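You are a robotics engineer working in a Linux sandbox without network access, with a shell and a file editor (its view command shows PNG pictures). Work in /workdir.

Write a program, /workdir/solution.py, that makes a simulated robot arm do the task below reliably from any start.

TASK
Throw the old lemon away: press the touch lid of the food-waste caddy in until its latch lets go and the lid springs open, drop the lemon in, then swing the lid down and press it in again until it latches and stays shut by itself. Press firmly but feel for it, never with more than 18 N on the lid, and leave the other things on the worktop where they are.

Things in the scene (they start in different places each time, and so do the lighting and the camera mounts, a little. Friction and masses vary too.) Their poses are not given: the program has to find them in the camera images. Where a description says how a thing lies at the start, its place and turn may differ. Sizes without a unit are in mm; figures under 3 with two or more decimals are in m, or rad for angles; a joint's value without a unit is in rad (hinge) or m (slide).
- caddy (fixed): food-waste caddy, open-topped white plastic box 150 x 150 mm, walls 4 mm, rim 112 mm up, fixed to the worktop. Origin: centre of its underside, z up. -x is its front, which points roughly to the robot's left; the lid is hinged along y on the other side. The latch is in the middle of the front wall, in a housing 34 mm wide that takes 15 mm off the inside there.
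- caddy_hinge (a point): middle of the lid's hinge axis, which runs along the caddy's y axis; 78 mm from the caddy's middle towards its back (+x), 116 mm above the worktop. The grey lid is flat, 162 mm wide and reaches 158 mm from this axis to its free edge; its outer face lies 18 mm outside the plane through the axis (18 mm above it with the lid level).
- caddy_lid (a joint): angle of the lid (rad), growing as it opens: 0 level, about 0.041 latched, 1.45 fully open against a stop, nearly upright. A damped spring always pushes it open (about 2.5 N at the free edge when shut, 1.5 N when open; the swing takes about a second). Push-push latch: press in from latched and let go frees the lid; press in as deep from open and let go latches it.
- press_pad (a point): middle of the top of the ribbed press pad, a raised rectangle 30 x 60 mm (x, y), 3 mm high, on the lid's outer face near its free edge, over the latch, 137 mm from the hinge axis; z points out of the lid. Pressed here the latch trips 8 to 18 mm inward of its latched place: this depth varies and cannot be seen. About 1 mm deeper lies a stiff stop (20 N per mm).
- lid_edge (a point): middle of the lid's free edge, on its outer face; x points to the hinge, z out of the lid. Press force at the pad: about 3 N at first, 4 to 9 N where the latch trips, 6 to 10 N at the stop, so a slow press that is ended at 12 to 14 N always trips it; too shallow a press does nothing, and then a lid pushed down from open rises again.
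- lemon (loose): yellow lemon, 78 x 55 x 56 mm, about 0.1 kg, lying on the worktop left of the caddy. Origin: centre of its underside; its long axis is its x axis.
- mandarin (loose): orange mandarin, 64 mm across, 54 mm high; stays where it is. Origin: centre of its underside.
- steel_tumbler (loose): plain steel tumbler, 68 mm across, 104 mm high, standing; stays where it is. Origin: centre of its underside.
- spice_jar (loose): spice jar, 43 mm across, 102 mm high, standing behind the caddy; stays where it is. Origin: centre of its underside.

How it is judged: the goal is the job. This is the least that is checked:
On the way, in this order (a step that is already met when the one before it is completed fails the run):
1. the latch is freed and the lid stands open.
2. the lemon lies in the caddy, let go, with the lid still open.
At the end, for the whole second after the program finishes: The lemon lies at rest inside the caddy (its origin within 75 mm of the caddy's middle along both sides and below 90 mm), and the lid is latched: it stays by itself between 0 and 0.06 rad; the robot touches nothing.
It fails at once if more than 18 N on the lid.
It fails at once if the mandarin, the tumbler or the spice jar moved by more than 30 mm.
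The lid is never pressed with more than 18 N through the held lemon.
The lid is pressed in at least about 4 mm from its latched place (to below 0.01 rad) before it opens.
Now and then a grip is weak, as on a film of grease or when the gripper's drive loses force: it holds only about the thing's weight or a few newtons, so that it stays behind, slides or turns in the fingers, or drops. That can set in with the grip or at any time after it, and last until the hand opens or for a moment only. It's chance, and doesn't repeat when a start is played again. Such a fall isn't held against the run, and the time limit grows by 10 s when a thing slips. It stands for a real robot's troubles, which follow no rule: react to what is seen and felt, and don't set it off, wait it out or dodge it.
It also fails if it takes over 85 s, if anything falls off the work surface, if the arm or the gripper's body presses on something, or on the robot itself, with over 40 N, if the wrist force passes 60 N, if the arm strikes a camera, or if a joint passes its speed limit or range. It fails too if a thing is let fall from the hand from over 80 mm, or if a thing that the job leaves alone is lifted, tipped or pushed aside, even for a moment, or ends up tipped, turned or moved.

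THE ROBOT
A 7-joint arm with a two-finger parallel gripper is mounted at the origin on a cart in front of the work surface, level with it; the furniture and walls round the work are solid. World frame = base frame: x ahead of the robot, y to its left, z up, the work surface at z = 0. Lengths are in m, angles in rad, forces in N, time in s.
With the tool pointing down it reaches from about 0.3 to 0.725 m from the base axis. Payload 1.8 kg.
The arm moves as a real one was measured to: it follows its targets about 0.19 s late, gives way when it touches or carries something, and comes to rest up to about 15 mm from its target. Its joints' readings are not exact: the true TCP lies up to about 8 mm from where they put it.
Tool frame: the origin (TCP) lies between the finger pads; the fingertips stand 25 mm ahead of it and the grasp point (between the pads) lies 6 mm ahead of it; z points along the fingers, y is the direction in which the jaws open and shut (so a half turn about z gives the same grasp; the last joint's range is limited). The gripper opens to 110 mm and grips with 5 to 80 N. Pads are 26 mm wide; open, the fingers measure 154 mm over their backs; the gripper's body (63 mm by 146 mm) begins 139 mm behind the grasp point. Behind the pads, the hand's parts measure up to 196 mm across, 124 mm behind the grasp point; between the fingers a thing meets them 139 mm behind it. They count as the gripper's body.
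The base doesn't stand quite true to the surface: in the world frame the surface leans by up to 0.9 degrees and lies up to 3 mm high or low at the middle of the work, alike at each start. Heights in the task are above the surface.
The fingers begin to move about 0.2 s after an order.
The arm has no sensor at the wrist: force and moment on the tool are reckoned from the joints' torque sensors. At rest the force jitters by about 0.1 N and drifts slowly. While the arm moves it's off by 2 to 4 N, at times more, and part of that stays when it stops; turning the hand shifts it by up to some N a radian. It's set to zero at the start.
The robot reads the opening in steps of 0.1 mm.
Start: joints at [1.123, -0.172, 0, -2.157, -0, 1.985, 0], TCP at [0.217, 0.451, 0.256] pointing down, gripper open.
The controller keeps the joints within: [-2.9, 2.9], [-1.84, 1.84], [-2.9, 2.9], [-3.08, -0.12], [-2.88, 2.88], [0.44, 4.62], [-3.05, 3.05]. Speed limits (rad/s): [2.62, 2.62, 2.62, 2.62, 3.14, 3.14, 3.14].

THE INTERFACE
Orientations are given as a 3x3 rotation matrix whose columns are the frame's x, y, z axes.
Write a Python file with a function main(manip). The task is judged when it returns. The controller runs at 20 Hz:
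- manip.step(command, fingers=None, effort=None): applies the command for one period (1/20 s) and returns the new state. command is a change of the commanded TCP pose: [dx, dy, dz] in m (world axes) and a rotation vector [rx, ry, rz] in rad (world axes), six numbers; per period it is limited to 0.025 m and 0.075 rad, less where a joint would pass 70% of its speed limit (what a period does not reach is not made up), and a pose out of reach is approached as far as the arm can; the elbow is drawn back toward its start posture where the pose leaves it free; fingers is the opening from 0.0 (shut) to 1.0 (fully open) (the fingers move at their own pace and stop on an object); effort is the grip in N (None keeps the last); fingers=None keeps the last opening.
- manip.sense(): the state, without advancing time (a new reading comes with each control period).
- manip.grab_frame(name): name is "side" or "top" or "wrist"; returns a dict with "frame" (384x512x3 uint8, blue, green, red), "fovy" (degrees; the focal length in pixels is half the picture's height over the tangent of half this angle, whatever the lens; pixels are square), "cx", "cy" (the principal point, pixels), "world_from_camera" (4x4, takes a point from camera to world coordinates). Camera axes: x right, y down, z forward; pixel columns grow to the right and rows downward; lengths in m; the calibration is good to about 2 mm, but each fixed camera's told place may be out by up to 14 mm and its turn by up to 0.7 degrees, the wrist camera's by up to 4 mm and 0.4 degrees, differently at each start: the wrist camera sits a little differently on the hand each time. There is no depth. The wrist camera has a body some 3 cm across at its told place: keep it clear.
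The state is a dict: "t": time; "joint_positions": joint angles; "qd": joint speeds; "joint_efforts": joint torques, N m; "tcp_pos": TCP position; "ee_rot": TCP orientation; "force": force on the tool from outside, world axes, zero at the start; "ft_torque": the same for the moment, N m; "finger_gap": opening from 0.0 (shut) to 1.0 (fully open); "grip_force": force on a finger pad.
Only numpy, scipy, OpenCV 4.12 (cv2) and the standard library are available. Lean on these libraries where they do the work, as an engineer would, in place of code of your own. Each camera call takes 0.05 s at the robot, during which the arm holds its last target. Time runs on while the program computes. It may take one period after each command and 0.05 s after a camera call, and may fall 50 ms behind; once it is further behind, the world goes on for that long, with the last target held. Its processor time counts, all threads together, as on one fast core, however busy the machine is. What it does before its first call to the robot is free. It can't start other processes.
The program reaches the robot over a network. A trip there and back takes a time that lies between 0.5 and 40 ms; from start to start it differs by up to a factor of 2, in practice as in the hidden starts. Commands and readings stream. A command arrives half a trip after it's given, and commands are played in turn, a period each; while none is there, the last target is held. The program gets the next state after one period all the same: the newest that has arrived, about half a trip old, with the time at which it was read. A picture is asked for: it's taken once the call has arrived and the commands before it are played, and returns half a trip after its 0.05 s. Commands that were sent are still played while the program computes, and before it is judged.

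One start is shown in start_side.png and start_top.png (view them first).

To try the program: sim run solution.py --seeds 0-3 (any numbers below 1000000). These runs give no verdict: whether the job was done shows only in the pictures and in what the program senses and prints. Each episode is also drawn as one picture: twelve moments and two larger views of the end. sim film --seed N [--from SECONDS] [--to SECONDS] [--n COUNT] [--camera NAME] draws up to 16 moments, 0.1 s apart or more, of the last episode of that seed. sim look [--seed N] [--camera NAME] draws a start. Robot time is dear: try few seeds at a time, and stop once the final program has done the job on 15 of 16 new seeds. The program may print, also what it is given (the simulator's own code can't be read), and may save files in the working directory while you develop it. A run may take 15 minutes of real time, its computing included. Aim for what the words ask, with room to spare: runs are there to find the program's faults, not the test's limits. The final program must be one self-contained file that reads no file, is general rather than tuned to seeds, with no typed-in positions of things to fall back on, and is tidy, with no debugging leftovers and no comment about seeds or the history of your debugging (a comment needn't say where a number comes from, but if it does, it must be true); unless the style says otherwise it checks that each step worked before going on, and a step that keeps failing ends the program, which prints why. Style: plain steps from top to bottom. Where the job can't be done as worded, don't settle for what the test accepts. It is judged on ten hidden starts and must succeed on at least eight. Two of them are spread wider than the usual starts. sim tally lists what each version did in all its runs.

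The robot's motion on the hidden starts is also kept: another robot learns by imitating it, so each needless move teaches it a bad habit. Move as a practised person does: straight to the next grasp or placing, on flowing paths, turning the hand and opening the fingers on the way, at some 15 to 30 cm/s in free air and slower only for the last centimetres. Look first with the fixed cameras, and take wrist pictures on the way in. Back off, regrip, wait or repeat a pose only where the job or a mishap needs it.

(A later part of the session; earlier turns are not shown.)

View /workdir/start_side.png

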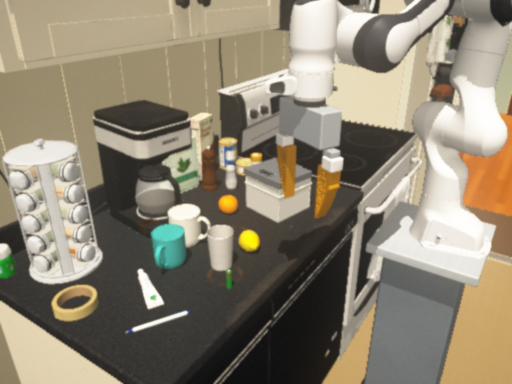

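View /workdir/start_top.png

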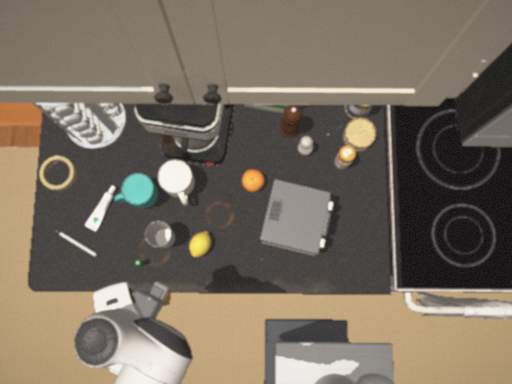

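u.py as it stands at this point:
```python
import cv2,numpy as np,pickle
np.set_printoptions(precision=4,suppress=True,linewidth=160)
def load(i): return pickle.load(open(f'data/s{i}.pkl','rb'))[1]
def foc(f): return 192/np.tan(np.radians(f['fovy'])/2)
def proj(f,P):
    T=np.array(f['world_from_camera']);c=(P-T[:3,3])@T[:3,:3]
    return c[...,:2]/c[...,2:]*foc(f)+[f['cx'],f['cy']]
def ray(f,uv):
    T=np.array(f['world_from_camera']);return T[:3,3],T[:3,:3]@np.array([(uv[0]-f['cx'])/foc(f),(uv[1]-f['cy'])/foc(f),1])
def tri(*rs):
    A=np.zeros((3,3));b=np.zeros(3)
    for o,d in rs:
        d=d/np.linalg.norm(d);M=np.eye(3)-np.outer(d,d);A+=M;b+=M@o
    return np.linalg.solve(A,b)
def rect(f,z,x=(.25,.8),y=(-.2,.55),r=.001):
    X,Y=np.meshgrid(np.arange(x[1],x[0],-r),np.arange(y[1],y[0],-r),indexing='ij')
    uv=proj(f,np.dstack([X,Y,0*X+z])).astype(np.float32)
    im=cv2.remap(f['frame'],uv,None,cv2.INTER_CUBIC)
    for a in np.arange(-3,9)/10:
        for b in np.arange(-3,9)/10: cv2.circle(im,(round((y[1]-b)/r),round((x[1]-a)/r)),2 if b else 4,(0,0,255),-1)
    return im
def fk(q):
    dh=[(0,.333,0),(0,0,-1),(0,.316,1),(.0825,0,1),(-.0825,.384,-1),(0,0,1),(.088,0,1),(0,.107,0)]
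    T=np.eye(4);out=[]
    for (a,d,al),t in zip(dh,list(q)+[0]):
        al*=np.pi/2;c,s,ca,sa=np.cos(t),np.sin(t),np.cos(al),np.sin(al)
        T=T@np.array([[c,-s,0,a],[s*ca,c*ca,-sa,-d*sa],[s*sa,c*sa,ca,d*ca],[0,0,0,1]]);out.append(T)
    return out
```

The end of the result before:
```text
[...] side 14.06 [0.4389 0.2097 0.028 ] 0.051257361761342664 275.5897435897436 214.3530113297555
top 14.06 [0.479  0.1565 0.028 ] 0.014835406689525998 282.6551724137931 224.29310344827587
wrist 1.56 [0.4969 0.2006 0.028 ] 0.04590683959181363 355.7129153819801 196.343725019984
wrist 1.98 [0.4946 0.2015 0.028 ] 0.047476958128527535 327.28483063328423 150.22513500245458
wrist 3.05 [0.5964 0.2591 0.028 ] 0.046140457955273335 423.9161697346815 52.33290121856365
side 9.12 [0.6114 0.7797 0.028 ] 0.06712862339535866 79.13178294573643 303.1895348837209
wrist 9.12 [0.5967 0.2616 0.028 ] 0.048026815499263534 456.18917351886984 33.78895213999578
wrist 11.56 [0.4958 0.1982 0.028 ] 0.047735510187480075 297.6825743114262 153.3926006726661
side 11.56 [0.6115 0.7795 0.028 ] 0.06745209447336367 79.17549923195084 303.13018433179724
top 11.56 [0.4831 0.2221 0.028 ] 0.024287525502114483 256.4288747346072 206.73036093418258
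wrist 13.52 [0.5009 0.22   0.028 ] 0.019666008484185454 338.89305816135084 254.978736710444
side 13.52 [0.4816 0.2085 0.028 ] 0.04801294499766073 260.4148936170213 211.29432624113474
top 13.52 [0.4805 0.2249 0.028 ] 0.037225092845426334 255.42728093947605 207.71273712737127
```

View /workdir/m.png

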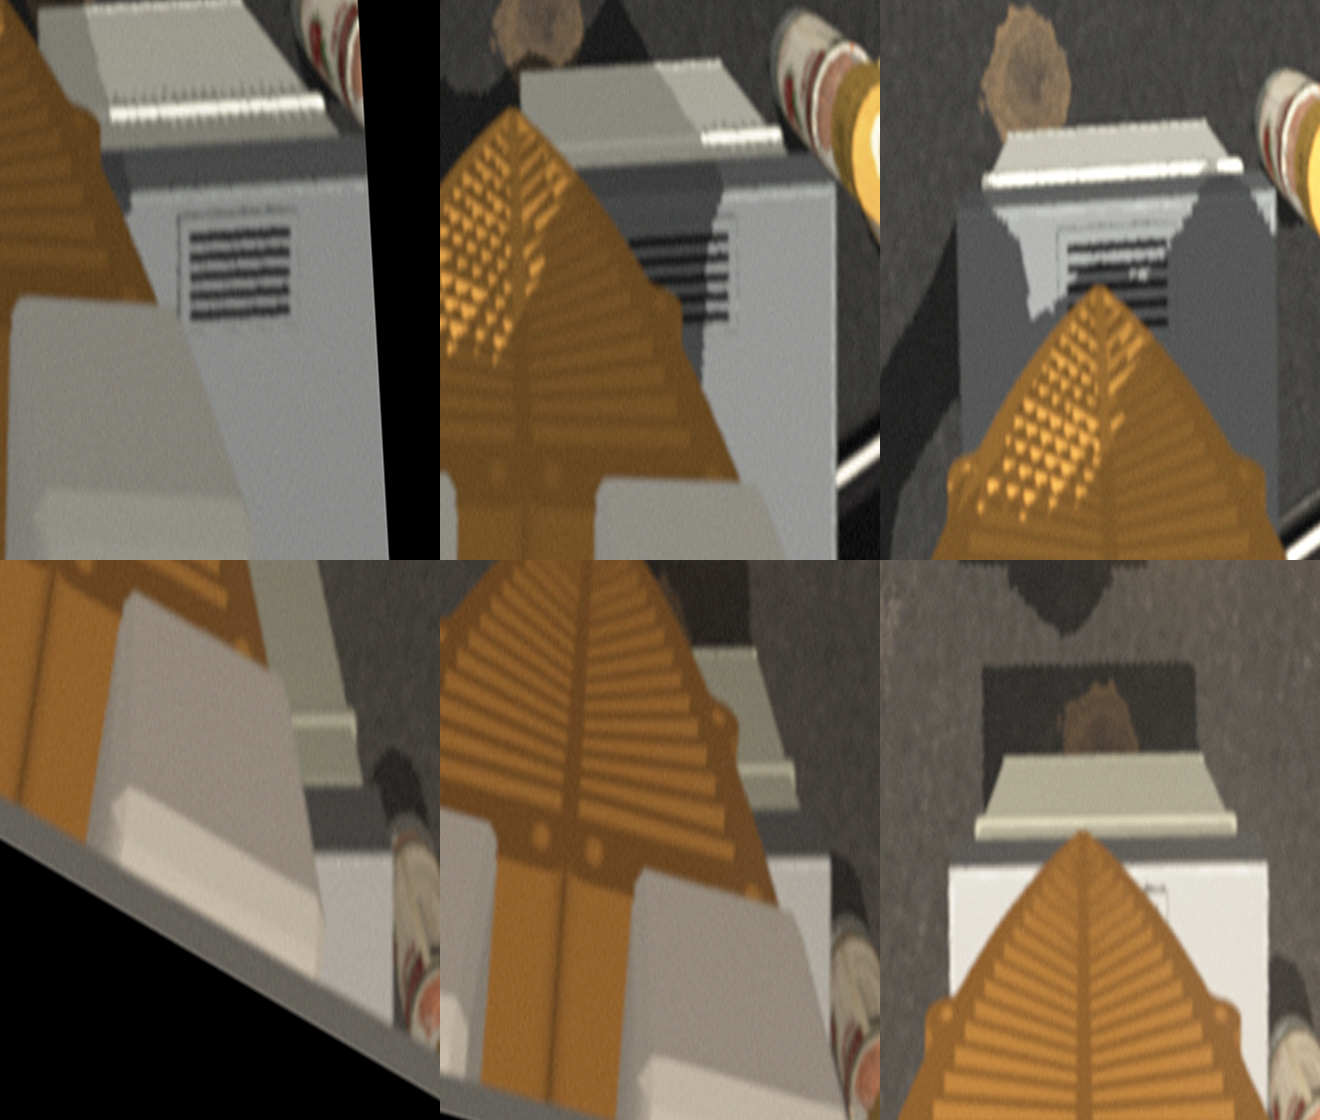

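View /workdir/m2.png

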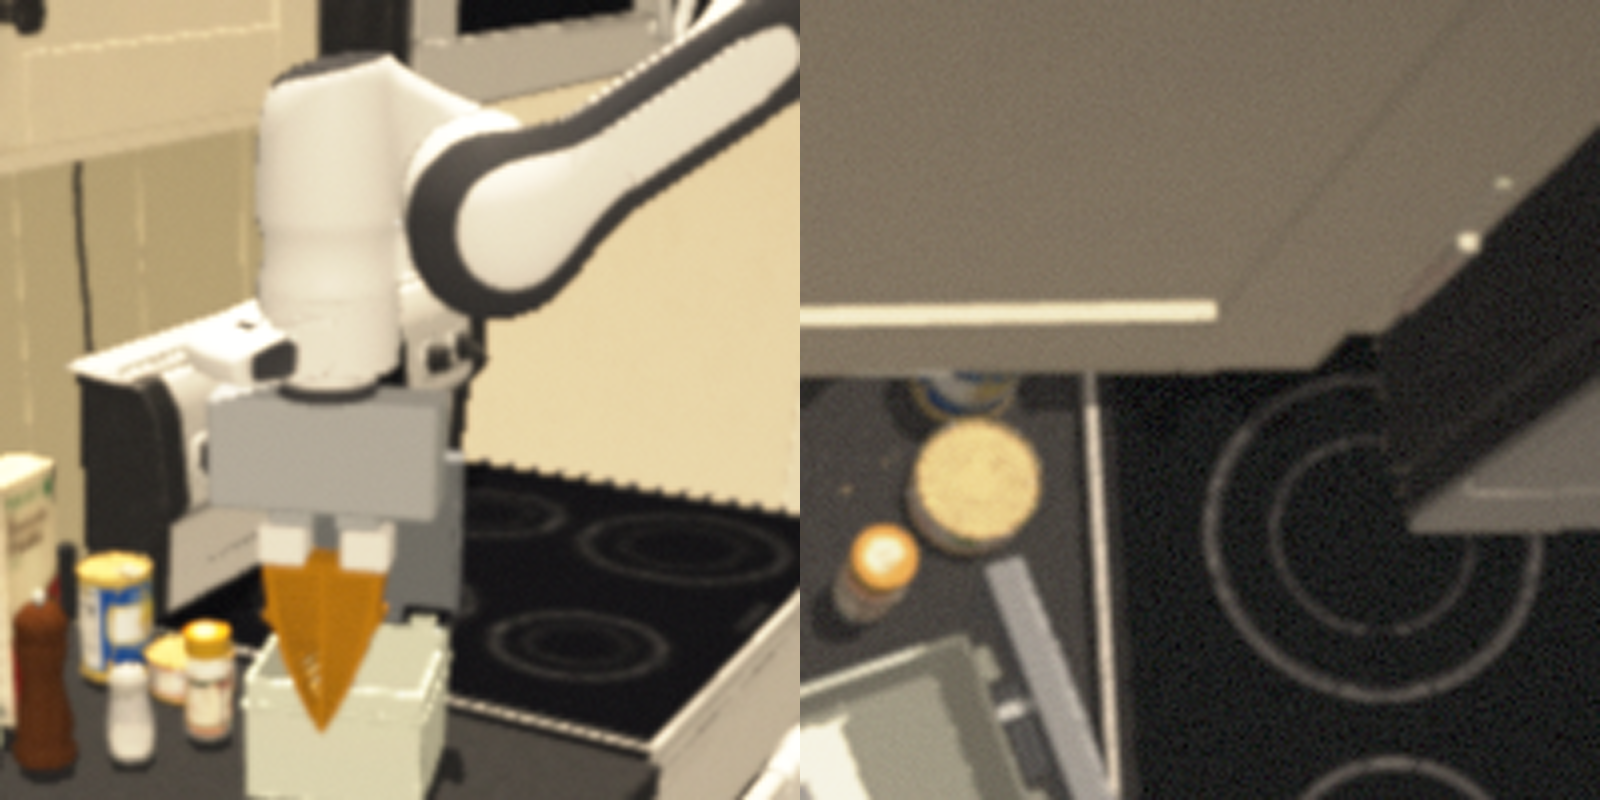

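```bash
cd /workdir; python3 -c "
from u import *
log,fr,c,y=pickle.load(open('data/p_58220.pkl','rb'))
print(tri(ray(fr[-1][2],(464.5,132)),ray(fr[-2][2],(303.7,27.5))))"
cat > solution.py <<'E'
"""Throw the lemon away: open the caddy's touch lid, drop the lemon in, latch the lid again.

A hand pose is (x, y, z, yaw, tilt): the TCP's place, the heading of the hand's camera side,
and how far the wrist is tipped towards that side.
"""
from collections import deque

import cv2
import numpy as np
from scipy import ndimage
from scipy.spatial.transform import Rotation

# Robot
PERIOD = 0.05
FAST, MEDIUM, SLOW = 0.26, 0.17, 0.07      # m/s
TURN_RATE = 1.25                           # rad/s
MAX_GAP = 0.110
GRIP = 25.0
TIP = 0.025                                # fingertips ahead of the TCP
TIP_HALF_WIDTH = 0.008
FINGER_HALF_WIDTH = 0.013
FINGER_STATIONS = np.array([0.0, 0.02, 0.045, 0.07, 0.10])        # behind the tip
FINGER_THICKNESS = np.array([0.004, 0.012, 0.022, 0.029, 0.036])  # at those stations
WRIST_HEIGHT = 0.27                        # above the TCP
# The wrist stays behind this x, given along y, to clear the microwave and the wall cabinets.
WRIST_LIMIT_Y, WRIST_LIMIT_X = (-0.07, 0.05), (0.455, 0.52)

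# Caddy, in its own frame
HALF_BOX, HALF_INSIDE, RIM = 0.075, 0.071, 0.112
HINGE = np.array([0.078, 0.0, 0.116])
LID_LENGTH, LID_WIDTH, LID_FACE = 0.158, 0.162, 0.018
PAD_RADIUS, PAD_FACE = 0.137, 0.021
LATCHED, OPEN = 0.041, 1.45
RIB_COUNT, RIB_PITCH, RIB_LENGTH = 6, 0.004, 0.050
RIB_MATCH = 0.5                            # least correlation that counts as seeing the ribs
PRESS_FORCE = 12.3
LID_SPRING = 3.2                           # at the pad, with the lid nearly shut

# Fruit
LEMON_HALF = np.array([0.039, 0.0275, 0.028])
MANDARIN_HEIGHT = 0.054
GRASP_Z, CARRY_Z = 0.036, 0.195
TRIES = 3


class Failure(Exception):
    """A step of the job could not be done."""


# ---------------------------------------------------------------- geometry

def heading(angle):
    return np.array([np.cos(angle), np.sin(angle), 0.0])


def raised(pose, height):
    return pose + np.array([0.0, 0.0, height, 0.0, 0.0])


def plane_grid(centre, yaw, half_x, half_y, cell):
    """Points of a level grid round centre; its first index runs along the heading yaw."""
    x, y = (cell * np.arange(-round(half / cell), round(half / cell) + 1) for half in (half_x, half_y))
    return centre + x[:, None, None] * heading(yaw) + y[None, :, None] * heading(yaw + np.pi / 2)


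def hand_rotation(pose):
    """The tool's orientation at a pose, leaning towards the robot where furniture overhangs."""
    x, y, _, yaw, tilt = pose
    overhang = max(0.0, x - np.interp(y, WRIST_LIMIT_Y, WRIST_LIMIT_X))
    lean = np.arcsin(min(overhang / WRIST_HEIGHT, 0.55))
    return Rotation.from_euler("y", -lean) * Rotation.from_euler("xyz", [np.pi, tilt, yaw])


def lid_point(angle, radius, out):
    """A point on the lid's middle line, in the caddy's frame."""
    cos, sin = np.cos(angle), np.sin(angle)
    return HINGE + radius * np.array([-cos, 0.0, sin]) + out * np.array([sin, 0.0, cos])


PAD = lid_point(LATCHED, PAD_RADIUS, PAD_FACE)
LID_MIDDLE = lid_point(LATCHED, LID_LENGTH / 2, LID_FACE)


class Caddy:
    """The caddy's frame, from its yaw and the world place of one of its points."""

    def __init__(self, yaw, point, place):
        self.yaw = yaw
        self.axes = Rotation.from_euler("z", yaw).as_matrix()
        self.origin = place - self.axes @ point

    def world(self, point):
        return self.origin + self.axes @ point

    def covers(self, places, half):
        return np.abs(((places - self.origin) @ self.axes)[..., :2]).max(axis=-1) < half

    def hand_pose(self, point, tilt=0.0):
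        """TCP at a point of the caddy's frame, jaws along the hinge, camera to the front."""
        return np.r_[self.world(point), self.yaw + np.pi, tilt]

    def push_pose(self, angle):
        """The hand's pose with its shut fingertips on the pad, for a lid angle."""
        radius = PAD_RADIUS + np.interp(angle, [0.4, OPEN], [TIP_HALF_WIDTH, -0.005])
        return self.hand_pose(lid_point(angle, radius, PAD_FACE) + [TIP_HALF_WIDTH, 0.0, TIP])

    def rib_corners(self):
        return np.array([self.world(PAD + [x, y, 0.0]) for x in (-0.012, 0.012) for y in (-0.025, 0.025)])


# ---------------------------------------------------------------- seeing

class View:
    """One picture with its calibration."""

    def __init__(self, manip, name):
        shot = manip.grab_frame(name)
        self.image = shot["frame"]
        self.focal = self.image.shape[0] / 2 / np.tan(np.radians(shot["fovy"]) / 2)
        self.centre = np.array([shot["cx"], shot["cy"]])
        world_from_camera = np.asarray(shot["world_from_camera"])
        self.axes, self.eye = world_from_camera[:3, :3], world_from_camera[:3, 3]

    def colours(self, grid):
        """The picture resampled on a level grid of world points."""
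        steps = np.array([grid[0, 1] - grid[0, 0], grid[1, 0] - grid[0, 0], grid[0, 0] - self.eye])
        lens = np.array([[self.focal, 0, self.centre[0]], [0, self.focal, self.centre[1]], [0, 0, 1]])
        return cv2.warpPerspective(self.image, lens @ self.axes.T @ steps.T, grid.shape[1::-1],
                                   flags=cv2.INTER_LINEAR | cv2.WARP_INVERSE_MAP).astype(np.float32)

    def log_grey(self, grid):
        return np.log(cv2.cvtColor(self.colours(grid), cv2.COLOR_BGR2GRAY) + 8.0)


def worktop_grid(height, cell):
    """A grid over the part of the worktop that the arm can reach."""
    return plane_grid(np.array([0.5, 0.2, height]), 0.0, 0.22, 0.44, cell)


def find_caddy(top):
    """Search the top picture for the lid: a rectangle brighter than its surround on all sides."""
    cell = 0.004
    rows, columns = round(LID_LENGTH / 2 / cell), round(LID_WIDTH / 2 / cell)
    middle = worktop_grid(LID_MIDDLE[2], 0.02).mean(axis=(0, 1))
    best, caddy = 0.15, None
    for yaw in np.radians(np.arange(-134, -45, 2)):
        grid = plane_grid(middle, yaw, 0.44, 0.36, cell)
        along, across = np.clip(np.gradient(top.log_grey(grid)), -0.15, 0.15)
        along, across = cv2.blur(along, (2 * columns - 1, 1)), cv2.blur(across, (1, 2 * rows - 1))
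        sides = np.array([np.roll(along, rows, 0), -np.roll(along, -rows, 0),
                          np.roll(across, columns, 1), -np.roll(across, -columns, 1)])
        score = sides.sum(axis=0) + sides.min(axis=0)
        peak = np.unravel_index(score.argmax(), score.shape)
        if score[peak] > best:
            best, caddy = score[peak], Caddy(yaw, LID_MIDDLE, grid[peak])
    if caddy is None:
        raise Failure("the caddy is not in the top picture")
    return caddy


def find_ribs(view, caddy, reach):
    """The caddy as placed by the ribs of its latched lid, or None if they are not within reach."""
    cell = 0.0008
    x, y, _ = np.moveaxis(plane_grid(np.zeros(3), 0.0, 0.016, 0.030, cell), -1, 0)
    ribbed = (np.abs(x) < RIB_COUNT * RIB_PITCH / 2) & (np.abs(y) < RIB_LENGTH / 2)
    template = (ribbed * np.cos(2 * np.pi * x / RIB_PITCH)).astype(np.float32)
    best, found = RIB_MATCH, None
    for yaw in caddy.yaw + np.radians(np.arange(-5, 6)):
        grid = plane_grid(caddy.world(PAD), yaw, 0.016 + reach, 0.030 + reach, cell)
        grey = view.log_grey(grid)
        ripple = np.clip(grey - cv2.blur(grey, (1, round(RIB_PITCH / cell))), -0.2, 0.2)
        _, score, _, (column, row) = cv2.minMaxLoc(cv2.matchTemplate(ripple, template, cv2.TM_CCOEFF_NORMED))
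        if score > best:
            place = grid[row + template.shape[0] // 2, column + template.shape[1] // 2]
            best, found = score, Caddy(yaw, PAD, place)
    return found


def is_yellow(colours):
    blue, green, red = cv2.split(colours)
    return (green > 0.79 * red) & (green < 1.15 * red) & (blue < 0.64 * green) & (green > 45)


def find_lemon(view, grid):
    """Centre and long-axis heading of the most lemon-like yellow patch on the grid, or None."""
    cell = np.linalg.norm(grid[1, 0] - grid[0, 0])
    mask = cv2.morphologyEx(is_yellow(view.colours(grid)).astype(np.uint8), cv2.MORPH_OPEN, np.ones((3, 3)))
    best, found = 0.45, None
    for outline in cv2.findContours(mask, cv2.RETR_EXTERNAL, cv2.CHAIN_APPROX_SIMPLE)[0]:
        if cv2.contourArea(outline) * cell ** 2 < 0.001:
            continue
        patch = grid[cv2.fillConvexPoly(np.zeros_like(mask), cv2.convexHull(outline), 1) > 0]
        centre = patch.mean(axis=0)
        # A slanting view stretches the outline by the lemon's height.
        stretch = LEMON_HALF[2] * (centre - view.eye)[:2] / (centre - view.eye)[2]
        squares, axes = np.linalg.eigh(4 * np.cov(patch[:, :2].T) - np.outer(stretch, stretch))
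        misfit = np.abs(np.sqrt(np.abs(squares[::-1])) / LEMON_HALF[:2] - 1).sum()
        if misfit < best:
            best, found = misfit, (centre, np.arctan2(axes[1, 1], axes[0, 1]))
    return found


def lemon_in_caddy(view, caddy):
    cell = 0.002
    grid = plane_grid(caddy.world([0.0, 0.0, LEMON_HALF[2]]), caddy.yaw, HALF_INSIDE, HALF_INSIDE, cell)
    mask = cv2.erode(is_yellow(view.colours(grid)).astype(np.uint8), np.ones((5, 5)))
    return mask.sum() * cell ** 2 > 0.0003


class Clutter:
    """Everything on the worktop but the lemon, as distance maps made from the top picture."""
    CELL = 0.002

    def __init__(self, top, caddy, lemon):
        grid = worktop_grid(0.05, self.CELL)
        colours = cv2.GaussianBlur(top.colours(grid), (3, 3), 0)
        blue, _, red = cv2.split(colours / np.median(colours[::4, ::4], axis=(0, 1)))
        near_lemon = np.linalg.norm((grid - lemon)[..., :2], axis=-1) < 0.05
        others = cv2.dilate((is_yellow(colours) & near_lemon).astype(np.uint8), np.ones((7, 7))) == 0
        orange = (red > 1.9) & (red > 1.8 * blue) & others
        bright = (blue > 1.25) & others & ~ndimage.binary_dilation(orange, iterations=3)
        tall = caddy.covers(grid, HALF_BOX + 0.005).astype(np.uint8)
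        bright = cv2.morphologyEx(bright.astype(np.uint8), cv2.MORPH_CLOSE, np.ones((5, 5)))
        for outline in cv2.findContours(bright, cv2.RETR_LIST, cv2.CHAIN_APPROX_SIMPLE)[0]:
            # Specks are crumbs, and what runs off the grid's near edge is the floor.
            if cv2.contourArea(outline) > 25 and outline[..., 1].min() > 0:
                cv2.fillConvexPoly(tall, cv2.convexHull(outline), 1)
        self.corner = grid[0, 0]
        self.to_tall, self.to_low = (self.CELL * cv2.distanceTransform((mask == 0).astype(np.uint8), cv2.DIST_L2, 5)
                                     - self.CELL * cv2.distanceTransform(mask.astype(np.uint8), cv2.DIST_L2, 5)
                                     for mask in (tall, orange))

    def clearance(self, points):
        cells = ((points - self.corner)[:, :2] / self.CELL).T
        tall, low = (ndimage.map_coordinates(distances, cells, order=1, mode="nearest")
                     for distances in (self.to_tall, self.to_low))
        return min(tall.min(), np.maximum(low, points[:, 2] - MANDARIN_HEIGHT).min())


def plan_grasp(lemon, long_axis, clutter, easy_yaw):
    """Hand pose and opening: across the lemon's waist, turned as far as the neighbours demand."""
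    options = []
    for yaw in np.radians(np.arange(-10, 171, 5)):
        skew = yaw - long_axis
        gap = 2 * np.hypot(LEMON_HALF[0] * np.sin(skew), LEMON_HALF[1] * np.cos(skew)) + 0.022
        pose = np.r_[lemon[:2], GRASP_Z, yaw, 0.0]
        backs = [(x, side * (gap / 2 + thickness), TIP - station)
                 for station, thickness in zip(FINGER_STATIONS, FINGER_THICKNESS)
                 for x in (-FINGER_HALF_WIDTH, 0.0, FINGER_HALF_WIDTH) for side in (-1, 1)]
        backs = pose[:3] + hand_rotation(pose).apply(backs)
        pose[2] += max(0.0, 0.006 - backs[:, 2].min())
        cost = 0.012 * np.sin(skew) ** 2 + 0.002 * abs(yaw - easy_yaw) - min(clutter.clearance(backs), 0.02)
        options.append((cost, pose, gap))
    return min(options, key=lambda option: option[0])[1:]


# ---------------------------------------------------------------- moving

class Arm:
    """Streams a route of (pose, speed) legs through a smoothing window, so that the legs blend."""
    WINDOW = np.hanning(11)[1:-1]

    def __init__(self, manip):
        self.manip = manip
        wrist = View(manip, "wrist")
        self.state = manip.sense()
        axes = self.state["ee_rot"]
        self.eye, self.eye_axes = axes.T @ (wrist.eye - self.place), axes.T @ wrist.axes
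        self.sent_place, self.sent_rotation = self.place.copy(), Rotation.from_matrix(axes)
        self.pose = np.r_[self.place, np.arctan2(axes[1, 0], axes[0, 0]), 0.0]
        self.leads = deque([self.pose] * len(self.WINDOW), len(self.WINDOW))
        self.trail = deque([self.pose[:3]] * 9, 9)
        self.route = deque()
        self.trim = np.zeros(3)
        self.touching = False
        self.opening = MAX_GAP

    @property
    def place(self):
        return np.asarray(self.state["tcp_pos"])

    @property
    def gap(self):
        return self.state["finger_gap"] * MAX_GAP

    @property
    def upward_force(self):
        return self.state["force"][2]

    def distance(self, pose):
        return np.linalg.norm(pose[:3] - self.place)

    def send(self, pose):
        """Command a pose for one period; in free air, trim out the arm's drift off its path."""
        self.pose = pose
        self.trail.append(pose[:3])
        if not self.touching:
            trail = np.array(self.trail)
            misses = np.linspace(trail[:-1], trail[1:], 12).reshape(-1, 3) - self.place
            miss = misses[np.linalg.norm(misses, axis=1).argmin()]
            self.trim = np.clip(self.trim + 0.08 * miss, -0.02, 0.02)
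        shift = pose[:3] + self.trim - self.sent_place
        turn = (hand_rotation(pose) * self.sent_rotation.inv()).as_rotvec()
        shift /= max(1.0, np.linalg.norm(shift) / 0.024)
        turn /= max(1.0, np.linalg.norm(turn) / 0.074)
        self.sent_place += shift
        self.sent_rotation = Rotation.from_rotvec(turn) * self.sent_rotation
        self.state = self.manip.step(np.r_[shift, turn], fingers=min(self.opening / MAX_GAP, 1.0), effort=GRIP)

    def step(self):
        """Go on along the route for one period."""
        lead, time_left = self.leads[-1], PERIOD
        while self.route and time_left > 0:
            goal, speed = self.route[0]
            way = goal - lead
            needed = max(np.linalg.norm(way[:3]) / speed, np.linalg.norm(way[3:]) / TURN_RATE)
            lead = self.route.popleft()[0] if needed <= time_left else lead + way * time_left / needed
            time_left -= needed
        self.leads.append(lead)
        self.send(np.average(self.leads, axis=0, weights=self.WINDOW))

    def move(self, *legs, until=lambda: False, linger=0.0):
        """Add legs and follow the route; True as soon as `until` holds, False at the route's end.

        The hand is still under way at the route's end; `linger` gives it that long to arrive.
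        """
        self.route.extend(legs)
        while not until():
            if not self.route:
                if linger <= 0:
                    return False
                linger -= PERIOD
            self.step()
        return True

    def shift_route(self, change):
        self.route = deque((goal + change, speed) for goal, speed in self.route)

    def steer(self, pose):
        """Drop the route and command a pose at once, unsmoothed."""
        self.route.clear()
        self.leads.extend([pose] * len(self.WINDOW))
        self.send(pose)

    def sees(self, points, margin=0.0):
        """Whether the points lie in the wrist picture, beyond the fingertips or between the fingers."""
        rays = (points - self.place) @ self.state["ee_rot"] - self.eye
        right, down, ahead = (rays @ self.eye_axes).T
        in_picture = (np.abs(right) < 0.55 * ahead) & (down > -0.52 * ahead) & (down < 0.38 * ahead)
        x, y, _ = (self.eye + rays * (TIP - self.eye[2]) / rays[:, 2:]).T
        return bool(np.all(in_picture & ((x > FINGER_HALF_WIDTH + margin) | (np.abs(y) < self.gap / 2 - margin))))

    def look(self, camera="wrist"):
        return View(self.manip, camera)


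# ---------------------------------------------------------------- the steps

def press(arm, on_pad, preload):
    """Press straight down, ever slower as the force grows, until the lid is on its stop.

    The force reading is zeroed on the last stretch above the latched pad, where it is `preload`.
    """
    readings = deque([arm.upward_force], 8)
    while True:
        if arm.place[2] > on_pad[2] + 0.007:
            readings.append(arm.upward_force)
        else:
            arm.touching = True
        force = arm.upward_force - np.median(readings) + preload
        if force >= PRESS_FORCE or arm.pose[2] < on_pad[2] - 0.06:
            return
        speed = np.clip(0.0045 * (PRESS_FORCE + 1.5 - force), 0.008, 0.045)
        arm.steer(raised(arm.pose, -speed * PERIOD))


def reach_pad(arm, caddy):
    """Head for the pad, and return the caddy as the wrist camera places it on the way in."""
    above = caddy.hand_pose(PAD + [-0.035, 0.0, TIP + 0.07])
    arm.move((above, FAST), (raised(caddy.push_pose(LATCHED), 0.045), MEDIUM),
             until=lambda: arm.sees(caddy.rib_corners(), margin=0.008), linger=0.6)
    for _ in range(TRIES + 2):
        seen = find_ribs(arm.look(), caddy, reach=0.04)
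        if seen:
            arm.shift_route(seen.push_pose(LATCHED) - caddy.push_pose(LATCHED))
            return seen
        for _ in range(4):
            arm.step()
    raise Failure("the wrist camera does not find the press pad")


def open_lid(arm, caddy, next_opening):
    """Press the pad, slip off the lid's free edge, and see that the lid has left its place."""
    on_pad = caddy.push_pose(LATCHED)
    clear = caddy.hand_pose(PAD + [-0.065, 0.0, TIP + 0.04])
    for _ in range(TRIES):
        arm.opening = 0.0
        arm.move((raised(on_pad, 0.03), MEDIUM), (raised(on_pad, 0.006), SLOW))
        press(arm, on_pad, preload=0.0)
        arm.move((raised(on_pad, 0.02), MEDIUM))
        arm.move((clear, MEDIUM), until=lambda: arm.pose[2] > on_pad[2] + 0.01)
        arm.opening = next_opening
        arm.move(until=lambda: arm.place[2] > on_pad[2] + 0.02 and arm.sees(caddy.rib_corners()), linger=0.6)
        arm.touching = False
        if not find_ribs(arm.look(), caddy, reach=0.003):
            return
    raise Failure("the latch does not let go")


def grasp_lemon(arm, lemon, grasp, opening):
    """Go to the lemon, correcting by a wrist picture on the way, and grip it. True if it is held."""
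    outline = lemon + np.array([1.1 * LEMON_HALF[0] * heading(angle) for angle in np.arange(8) * np.pi / 4])
    arm.opening = opening
    arm.move((raised(grasp, 0.15), FAST), (raised(grasp, 0.11), FAST), until=lambda: arm.sees(outline), linger=0.3)
    seen = find_lemon(arm.look(), plane_grid(lemon, 0.0, 0.075, 0.075, 0.001))
    if seen is None:
        arm.move()
        return False
    change = np.r_[seen[0] - lemon, 0.0, 0.0]
    arm.shift_route(change)
    grasp = grasp + change

    free = arm.upward_force
    arm.move((raised(grasp, 0.11), FAST), (raised(grasp, 0.025), MEDIUM), (grasp, SLOW),
             until=lambda: arm.distance(grasp) < 0.007 or arm.upward_force > free + 9.0, linger=0.8)
    if arm.upward_force > free + 9.0:
        arm.steer(np.r_[arm.place, arm.pose[3:]])
    if arm.distance(grasp) > 0.015:
        return False
    arm.opening = 0.0
    arm.move(until=lambda: arm.state["grip_force"] > 0.6 * GRIP, linger=0.8)
    return not lemon_lost(arm)


def lemon_lost(arm):
    return arm.gap < 1.65 * LEMON_HALF[1]


def carry_to_caddy(arm, caddy):
    """Lower the lemon into the caddy as far as the fingers fit, and let go. True if it lies inside."""
    tilt = 0.13    # keeps the gripper's body off the open lid
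    arm.move((raised(arm.pose, CARRY_Z - arm.pose[2]), FAST), until=lambda: lemon_lost(arm))
    if lemon_lost(arm):
        return False

    opening = arm.gap + 0.012
    depth = np.interp(HALF_INSIDE - 0.012 - opening / 2, FINGER_THICKNESS, FINGER_STATIONS)
    drop = caddy.hand_pose([0.002, 0.0, RIM], tilt)
    drop[:3] += hand_rotation(drop).apply([0.0, 0.0, np.clip(depth, 0.04, 0.065) - TIP])
    free = arm.upward_force
    arm.move((raised(drop, CARRY_Z - drop[2]), FAST), (raised(drop, 0.02), MEDIUM), (drop, SLOW), linger=0.8,
             until=lambda: lemon_lost(arm) or arm.distance(drop) < 0.008 or arm.upward_force > free + 9.0)
    if lemon_lost(arm):
        return False
    if arm.distance(drop) > 0.025:
        arm.steer(np.r_[arm.place, arm.pose[3:]])
        raise Failure("the way into the caddy is blocked")

    arm.opening = opening
    arm.move(until=lambda: arm.gap > opening - 0.004, linger=0.6)
    arm.move((caddy.hand_pose([0.005, 0.0, 0.25], tilt), FAST), until=lambda: arm.place[2] > RIM + TIP)
    return lemon_in_caddy(arm.look(), caddy)


def find_lost_lemon(arm, caddy, top_error):
    """After a mishap, rise and find where the lemon comes to rest. None if that is in the caddy."""
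    arm.route.clear()
    lookout = raised(arm.pose, max(CARRY_Z - arm.pose[2], 0.0))
    if not caddy.covers(arm.place, HALF_BOX):
        arm.opening = 2 * LEMON_HALF[0]
    arm.move((lookout, FAST), until=lambda: arm.place[2] > RIM + TIP + 0.02, linger=0.6)
    arm.opening = MAX_GAP
    for pose in (lookout, caddy.hand_pose([0.01, 0.0, 0.26], 0.1), caddy.hand_pose([-0.3, -0.08, 0.26])):
        arm.move((pose, FAST), linger=0.4)
        before = None
        for _ in range(20):
            view = arm.look()
            if lemon_in_caddy(view, caddy):
                return None
            seen = find_lemon(view, worktop_grid(LEMON_HALF[2], 0.002))
            if seen is None:
                view = arm.look("top")
                view.eye = view.eye + top_error
                seen = find_lemon(view, worktop_grid(LEMON_HALF[2], 0.002))
            if seen is None:
                break
            if before is not None and np.linalg.norm(seen[0] - before) < 0.002:
                return None if caddy.covers(seen[0], HALF_BOX) else seen
            before = seen[0]
            arm.move(linger=0.2)
    raise Failure("the lemon is lost from sight")


def close_lid(arm, caddy):
    """Reach over the lid, swing it down, press it home, and see that it stays when the hand lifts."""
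    on_pad = caddy.push_pose(LATCHED)
    over_edge = lid_point(OPEN, LID_LENGTH, LID_FACE) + [0.0, 0.0, TIP]
    ajar = 0.45
    arm.opening = 0.0
    arm.move((caddy.hand_pose(over_edge + [-0.062, 0.0, 0.005], 0.13), FAST),
             (caddy.hand_pose(over_edge + [-0.035, 0.0, 0.028], 0.12), FAST),
             (caddy.hand_pose(over_edge + [0.015, 0.0, 0.028], 0.08), MEDIUM),
             (caddy.hand_pose(over_edge + [0.036, 0.0, 0.005], 0.05), MEDIUM),
             (caddy.hand_pose(over_edge + [0.032, 0.0, -0.024], 0.02), MEDIUM))
    arm.touching = True
    start = OPEN
    for _ in range(TRIES):
        arm.move(*[(caddy.push_pose(angle), MEDIUM) for angle in np.linspace(start, 0.3, 12)],
                 (raised(on_pad, 0.025), SLOW), (raised(on_pad, 0.006), SLOW))
        press(arm, on_pad, preload=LID_SPRING)
        arm.move((raised(on_pad, 0.015), MEDIUM), (caddy.push_pose(ajar), MEDIUM),
                 until=lambda: arm.distance(caddy.push_pose(ajar)) < 0.008, linger=0.6)
        if find_ribs(arm.look(), caddy, reach=0.008):
            return
        start = ajar
    raise Failure("the lid does not stay latched")


def throw_lemon_away(manip):
    # 1. Survey the worktop from above.
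    arm = Arm(manip)
    top = arm.look("top")
    rough_caddy = find_caddy(top)
    seen = find_lemon(top, worktop_grid(LEMON_HALF[2], 0.002))
    if seen is None:
        raise Failure("the lemon is not in the top picture")
    lemon, long_axis = seen
    clutter = Clutter(top, rough_caddy, lemon)

    # 2. Go to the pad; its place in the wrist picture also corrects the survey.
    caddy = reach_pad(arm, rough_caddy)
    top_error = caddy.world(PAD) - rough_caddy.world(PAD)
    lemon = lemon + top_error
    clutter.corner = clutter.corner + top_error
    grasp, opening = plan_grasp(lemon, long_axis, clutter, caddy.yaw + np.pi)

    # 3. Press the lid open.
    open_lid(arm, caddy, opening)

    # 4. Put the lemon in, fetching it again if it slips.
    for _ in range(TRIES + 1):
        if grasp_lemon(arm, lemon, grasp, opening) and carry_to_caddy(arm, caddy):
            break
        print("The lemon is not where it should be: looking for it.")
        seen = find_lost_lemon(arm, caddy, top_error)
        if seen is None:
            break
        lemon, long_axis = seen
        grasp, opening = plan_grasp(lemon, long_axis, clutter, arm.pose[3])
    else:
        raise Failure("the lemon keeps getting away")

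    # 5. Swing the lid down and latch it.
    close_lid(arm, caddy)


def main(manip):
    cv2.setNumThreads(1)
    try:
        throw_lemon_away(manip)
        print("Done: the lemon is in the caddy and the lid is latched.")
    except Failure as failure:
        print(f"Stopped: {failure}.")
E
cat > t1.py <<'E'
from u import *
import solution as S,time,sys
cv2.setNumThreads(1)
class M:
    def __init__(s,d): s.d=d
    def grab_frame(s,n): return s.d[n]
T=[]
for i in range(20):
    top=S.View(M(load(i)),'top');t0=time.process_time();c=S.find_caddy(top);t1=time.process_time()
    l,a=S.find_lemon(top,S.worktop_grid(.028,.002));t2=time.process_time();cl=S.Clutter(top,c,l);t3=time.process_time()
    g,gap=S.plan_grasp(l,a,cl,c.yaw+np.pi);t4=time.process_time()
    grid=S.worktop_grid(.05,.002);im=top.colours(grid).astype(np.uint8)
    im[np.abs(cl.to_tall-.002)<.001]=(0,0,255);im[np.abs(cl.to_low-.002)<.001]=(255,0,0)
    B=g[:3]+S.hand_rotation(g).apply([(x,s*(gap/2+t),.025-st) for st,t in zip(S.FINGER_STATIONS,S.FINGER_THICKNESS) for x in(-.013,0,.013) for s in(-1,1)])
    for p in B: r,cc=((p-cl.corner)[:2]/.002).round().astype(int);im[r,cc]=(0,255,0)
    print(i,c.origin[:2],round(np.degrees(c.yaw)),l[:2],'yaw',round(np.degrees(g[3])),'skew',round((np.degrees(g[3]-a)+90)%180-90),'clr %.3f'%cl.clearance(B),np.diff([t0,t1,t2,t3,t4]).round(3))
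    T.append(im[::-1,::-1][:,20:400])
cv2.imwrite('m.png',np.vstack([np.hstack(T[i:i+4]) for i in range(0,20,4)]))
E
OPENBLAS_NUM_THREADS=1 python3 t1.py
```

View /workdir/m.png

```text
[ 0.5355 -0.1529  0.5311]
0 [ 0.5191 -0.0409] -112 [0.4669 0.172 ] yaw 40 skew 3 clr 0.051 [0.128 0.01  0.034 0.009]
1 [0.5039 0.0139] -70 [0.4764 0.228 ] yaw 90 skew -15 clr 0.020 [0.129 0.006 0.031 0.01 ]
2 [ 0.5218 -0.0176] -108 [0.5754 0.32  ] yaw 65 skew 66 clr 0.020 [0.105 0.004 0.025 0.006]
3 [0.5231 0.041 ] -86 [0.3595 0.3288] yaw 30 skew 4 clr 0.081 [0.101 0.005 0.022 0.011]
4 [ 0.4948 -0.0068] -106 [0.4281 0.4043] yaw 65 skew -10 clr 0.026 [0.108 0.007 0.034 0.011]
5 [ 0.4886 -0.0268] -102 [0.5227 0.1578] yaw 80 skew -2 clr 0.084 [0.109 0.007 0.03  0.011]
6 [0.4829 0.0125] -94 [0.3891 0.303 ] yaw 55 skew 4 clr 0.103 [0.105 0.005 0.027 0.007]
7 [ 0.459  -0.0326] -100 [0.4548 0.221 ] yaw 25 skew 6 clr 0.060 [0.121 0.005 0.03  0.008]
8 [0.4478 0.0415] -78 [0.3592 0.2328] yaw 25 skew 3 clr 0.051 [0.116 0.006 0.028 0.008]
9 [0.437  0.1196] -80 [0.4477 0.2955] yaw 70 skew 3 clr 0.044 [0.115 0.005 0.025 0.007]
10 [ 0.4564 -0.0243] -104 [0.4275 0.381 ] yaw 105 skew -4 clr 0.022 [0.11  0.004 0.027 0.006]
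11 [ 0.5002 -0.0216] -110 [0.4314 0.2466] yaw 30 skew 6 clr 0.092 [0.115 0.005 0.028 0.007]
12 [0.4525 0.0261] -104 [0.4718 0.3807] yaw 80 skew 12 clr 0.022 [0.102 0.004 0.025 0.005]
13 [ 0.5192 -0.0372] -98 [0.4761 0.3875] yaw 45 skew 4 clr 0.023 [0.104 0.005 0.024 0.005]
14 [0.4573 0.0586] -74 [0.542  0.1984] yaw 30 skew 41 clr 0.022 [0.13  0.005 0.028 0.009]
15 [ 0.4448 -0.0216] -106 [0.4236 0.3007] yaw 145 skew -5 clr 0.074 [0.128 0.006 0.027 0.008]
16 [0.5168 0.0382] -94 [0.4907 0.346 ] yaw 10 skew 27 clr 0.018 [0.128 0.005 0.029 0.008]
17 [0.4311 0.0421] -96 [0.3985 0.4354] yaw 125 skew -5 clr 0.033 [0.101 0.004 0.023 0.007]
18 [ 0.4508 -0.015 ] -106 [0.4295 0.4189] yaw 60 skew 5 clr 0.033 [0.109 0.005 0.027 0.007]
19 [0.5078 0.0693] -110 [0.412  0.2304] yaw 150 skew -3 clr 0.052 [0.128 0.005 0.027 0.008]
```

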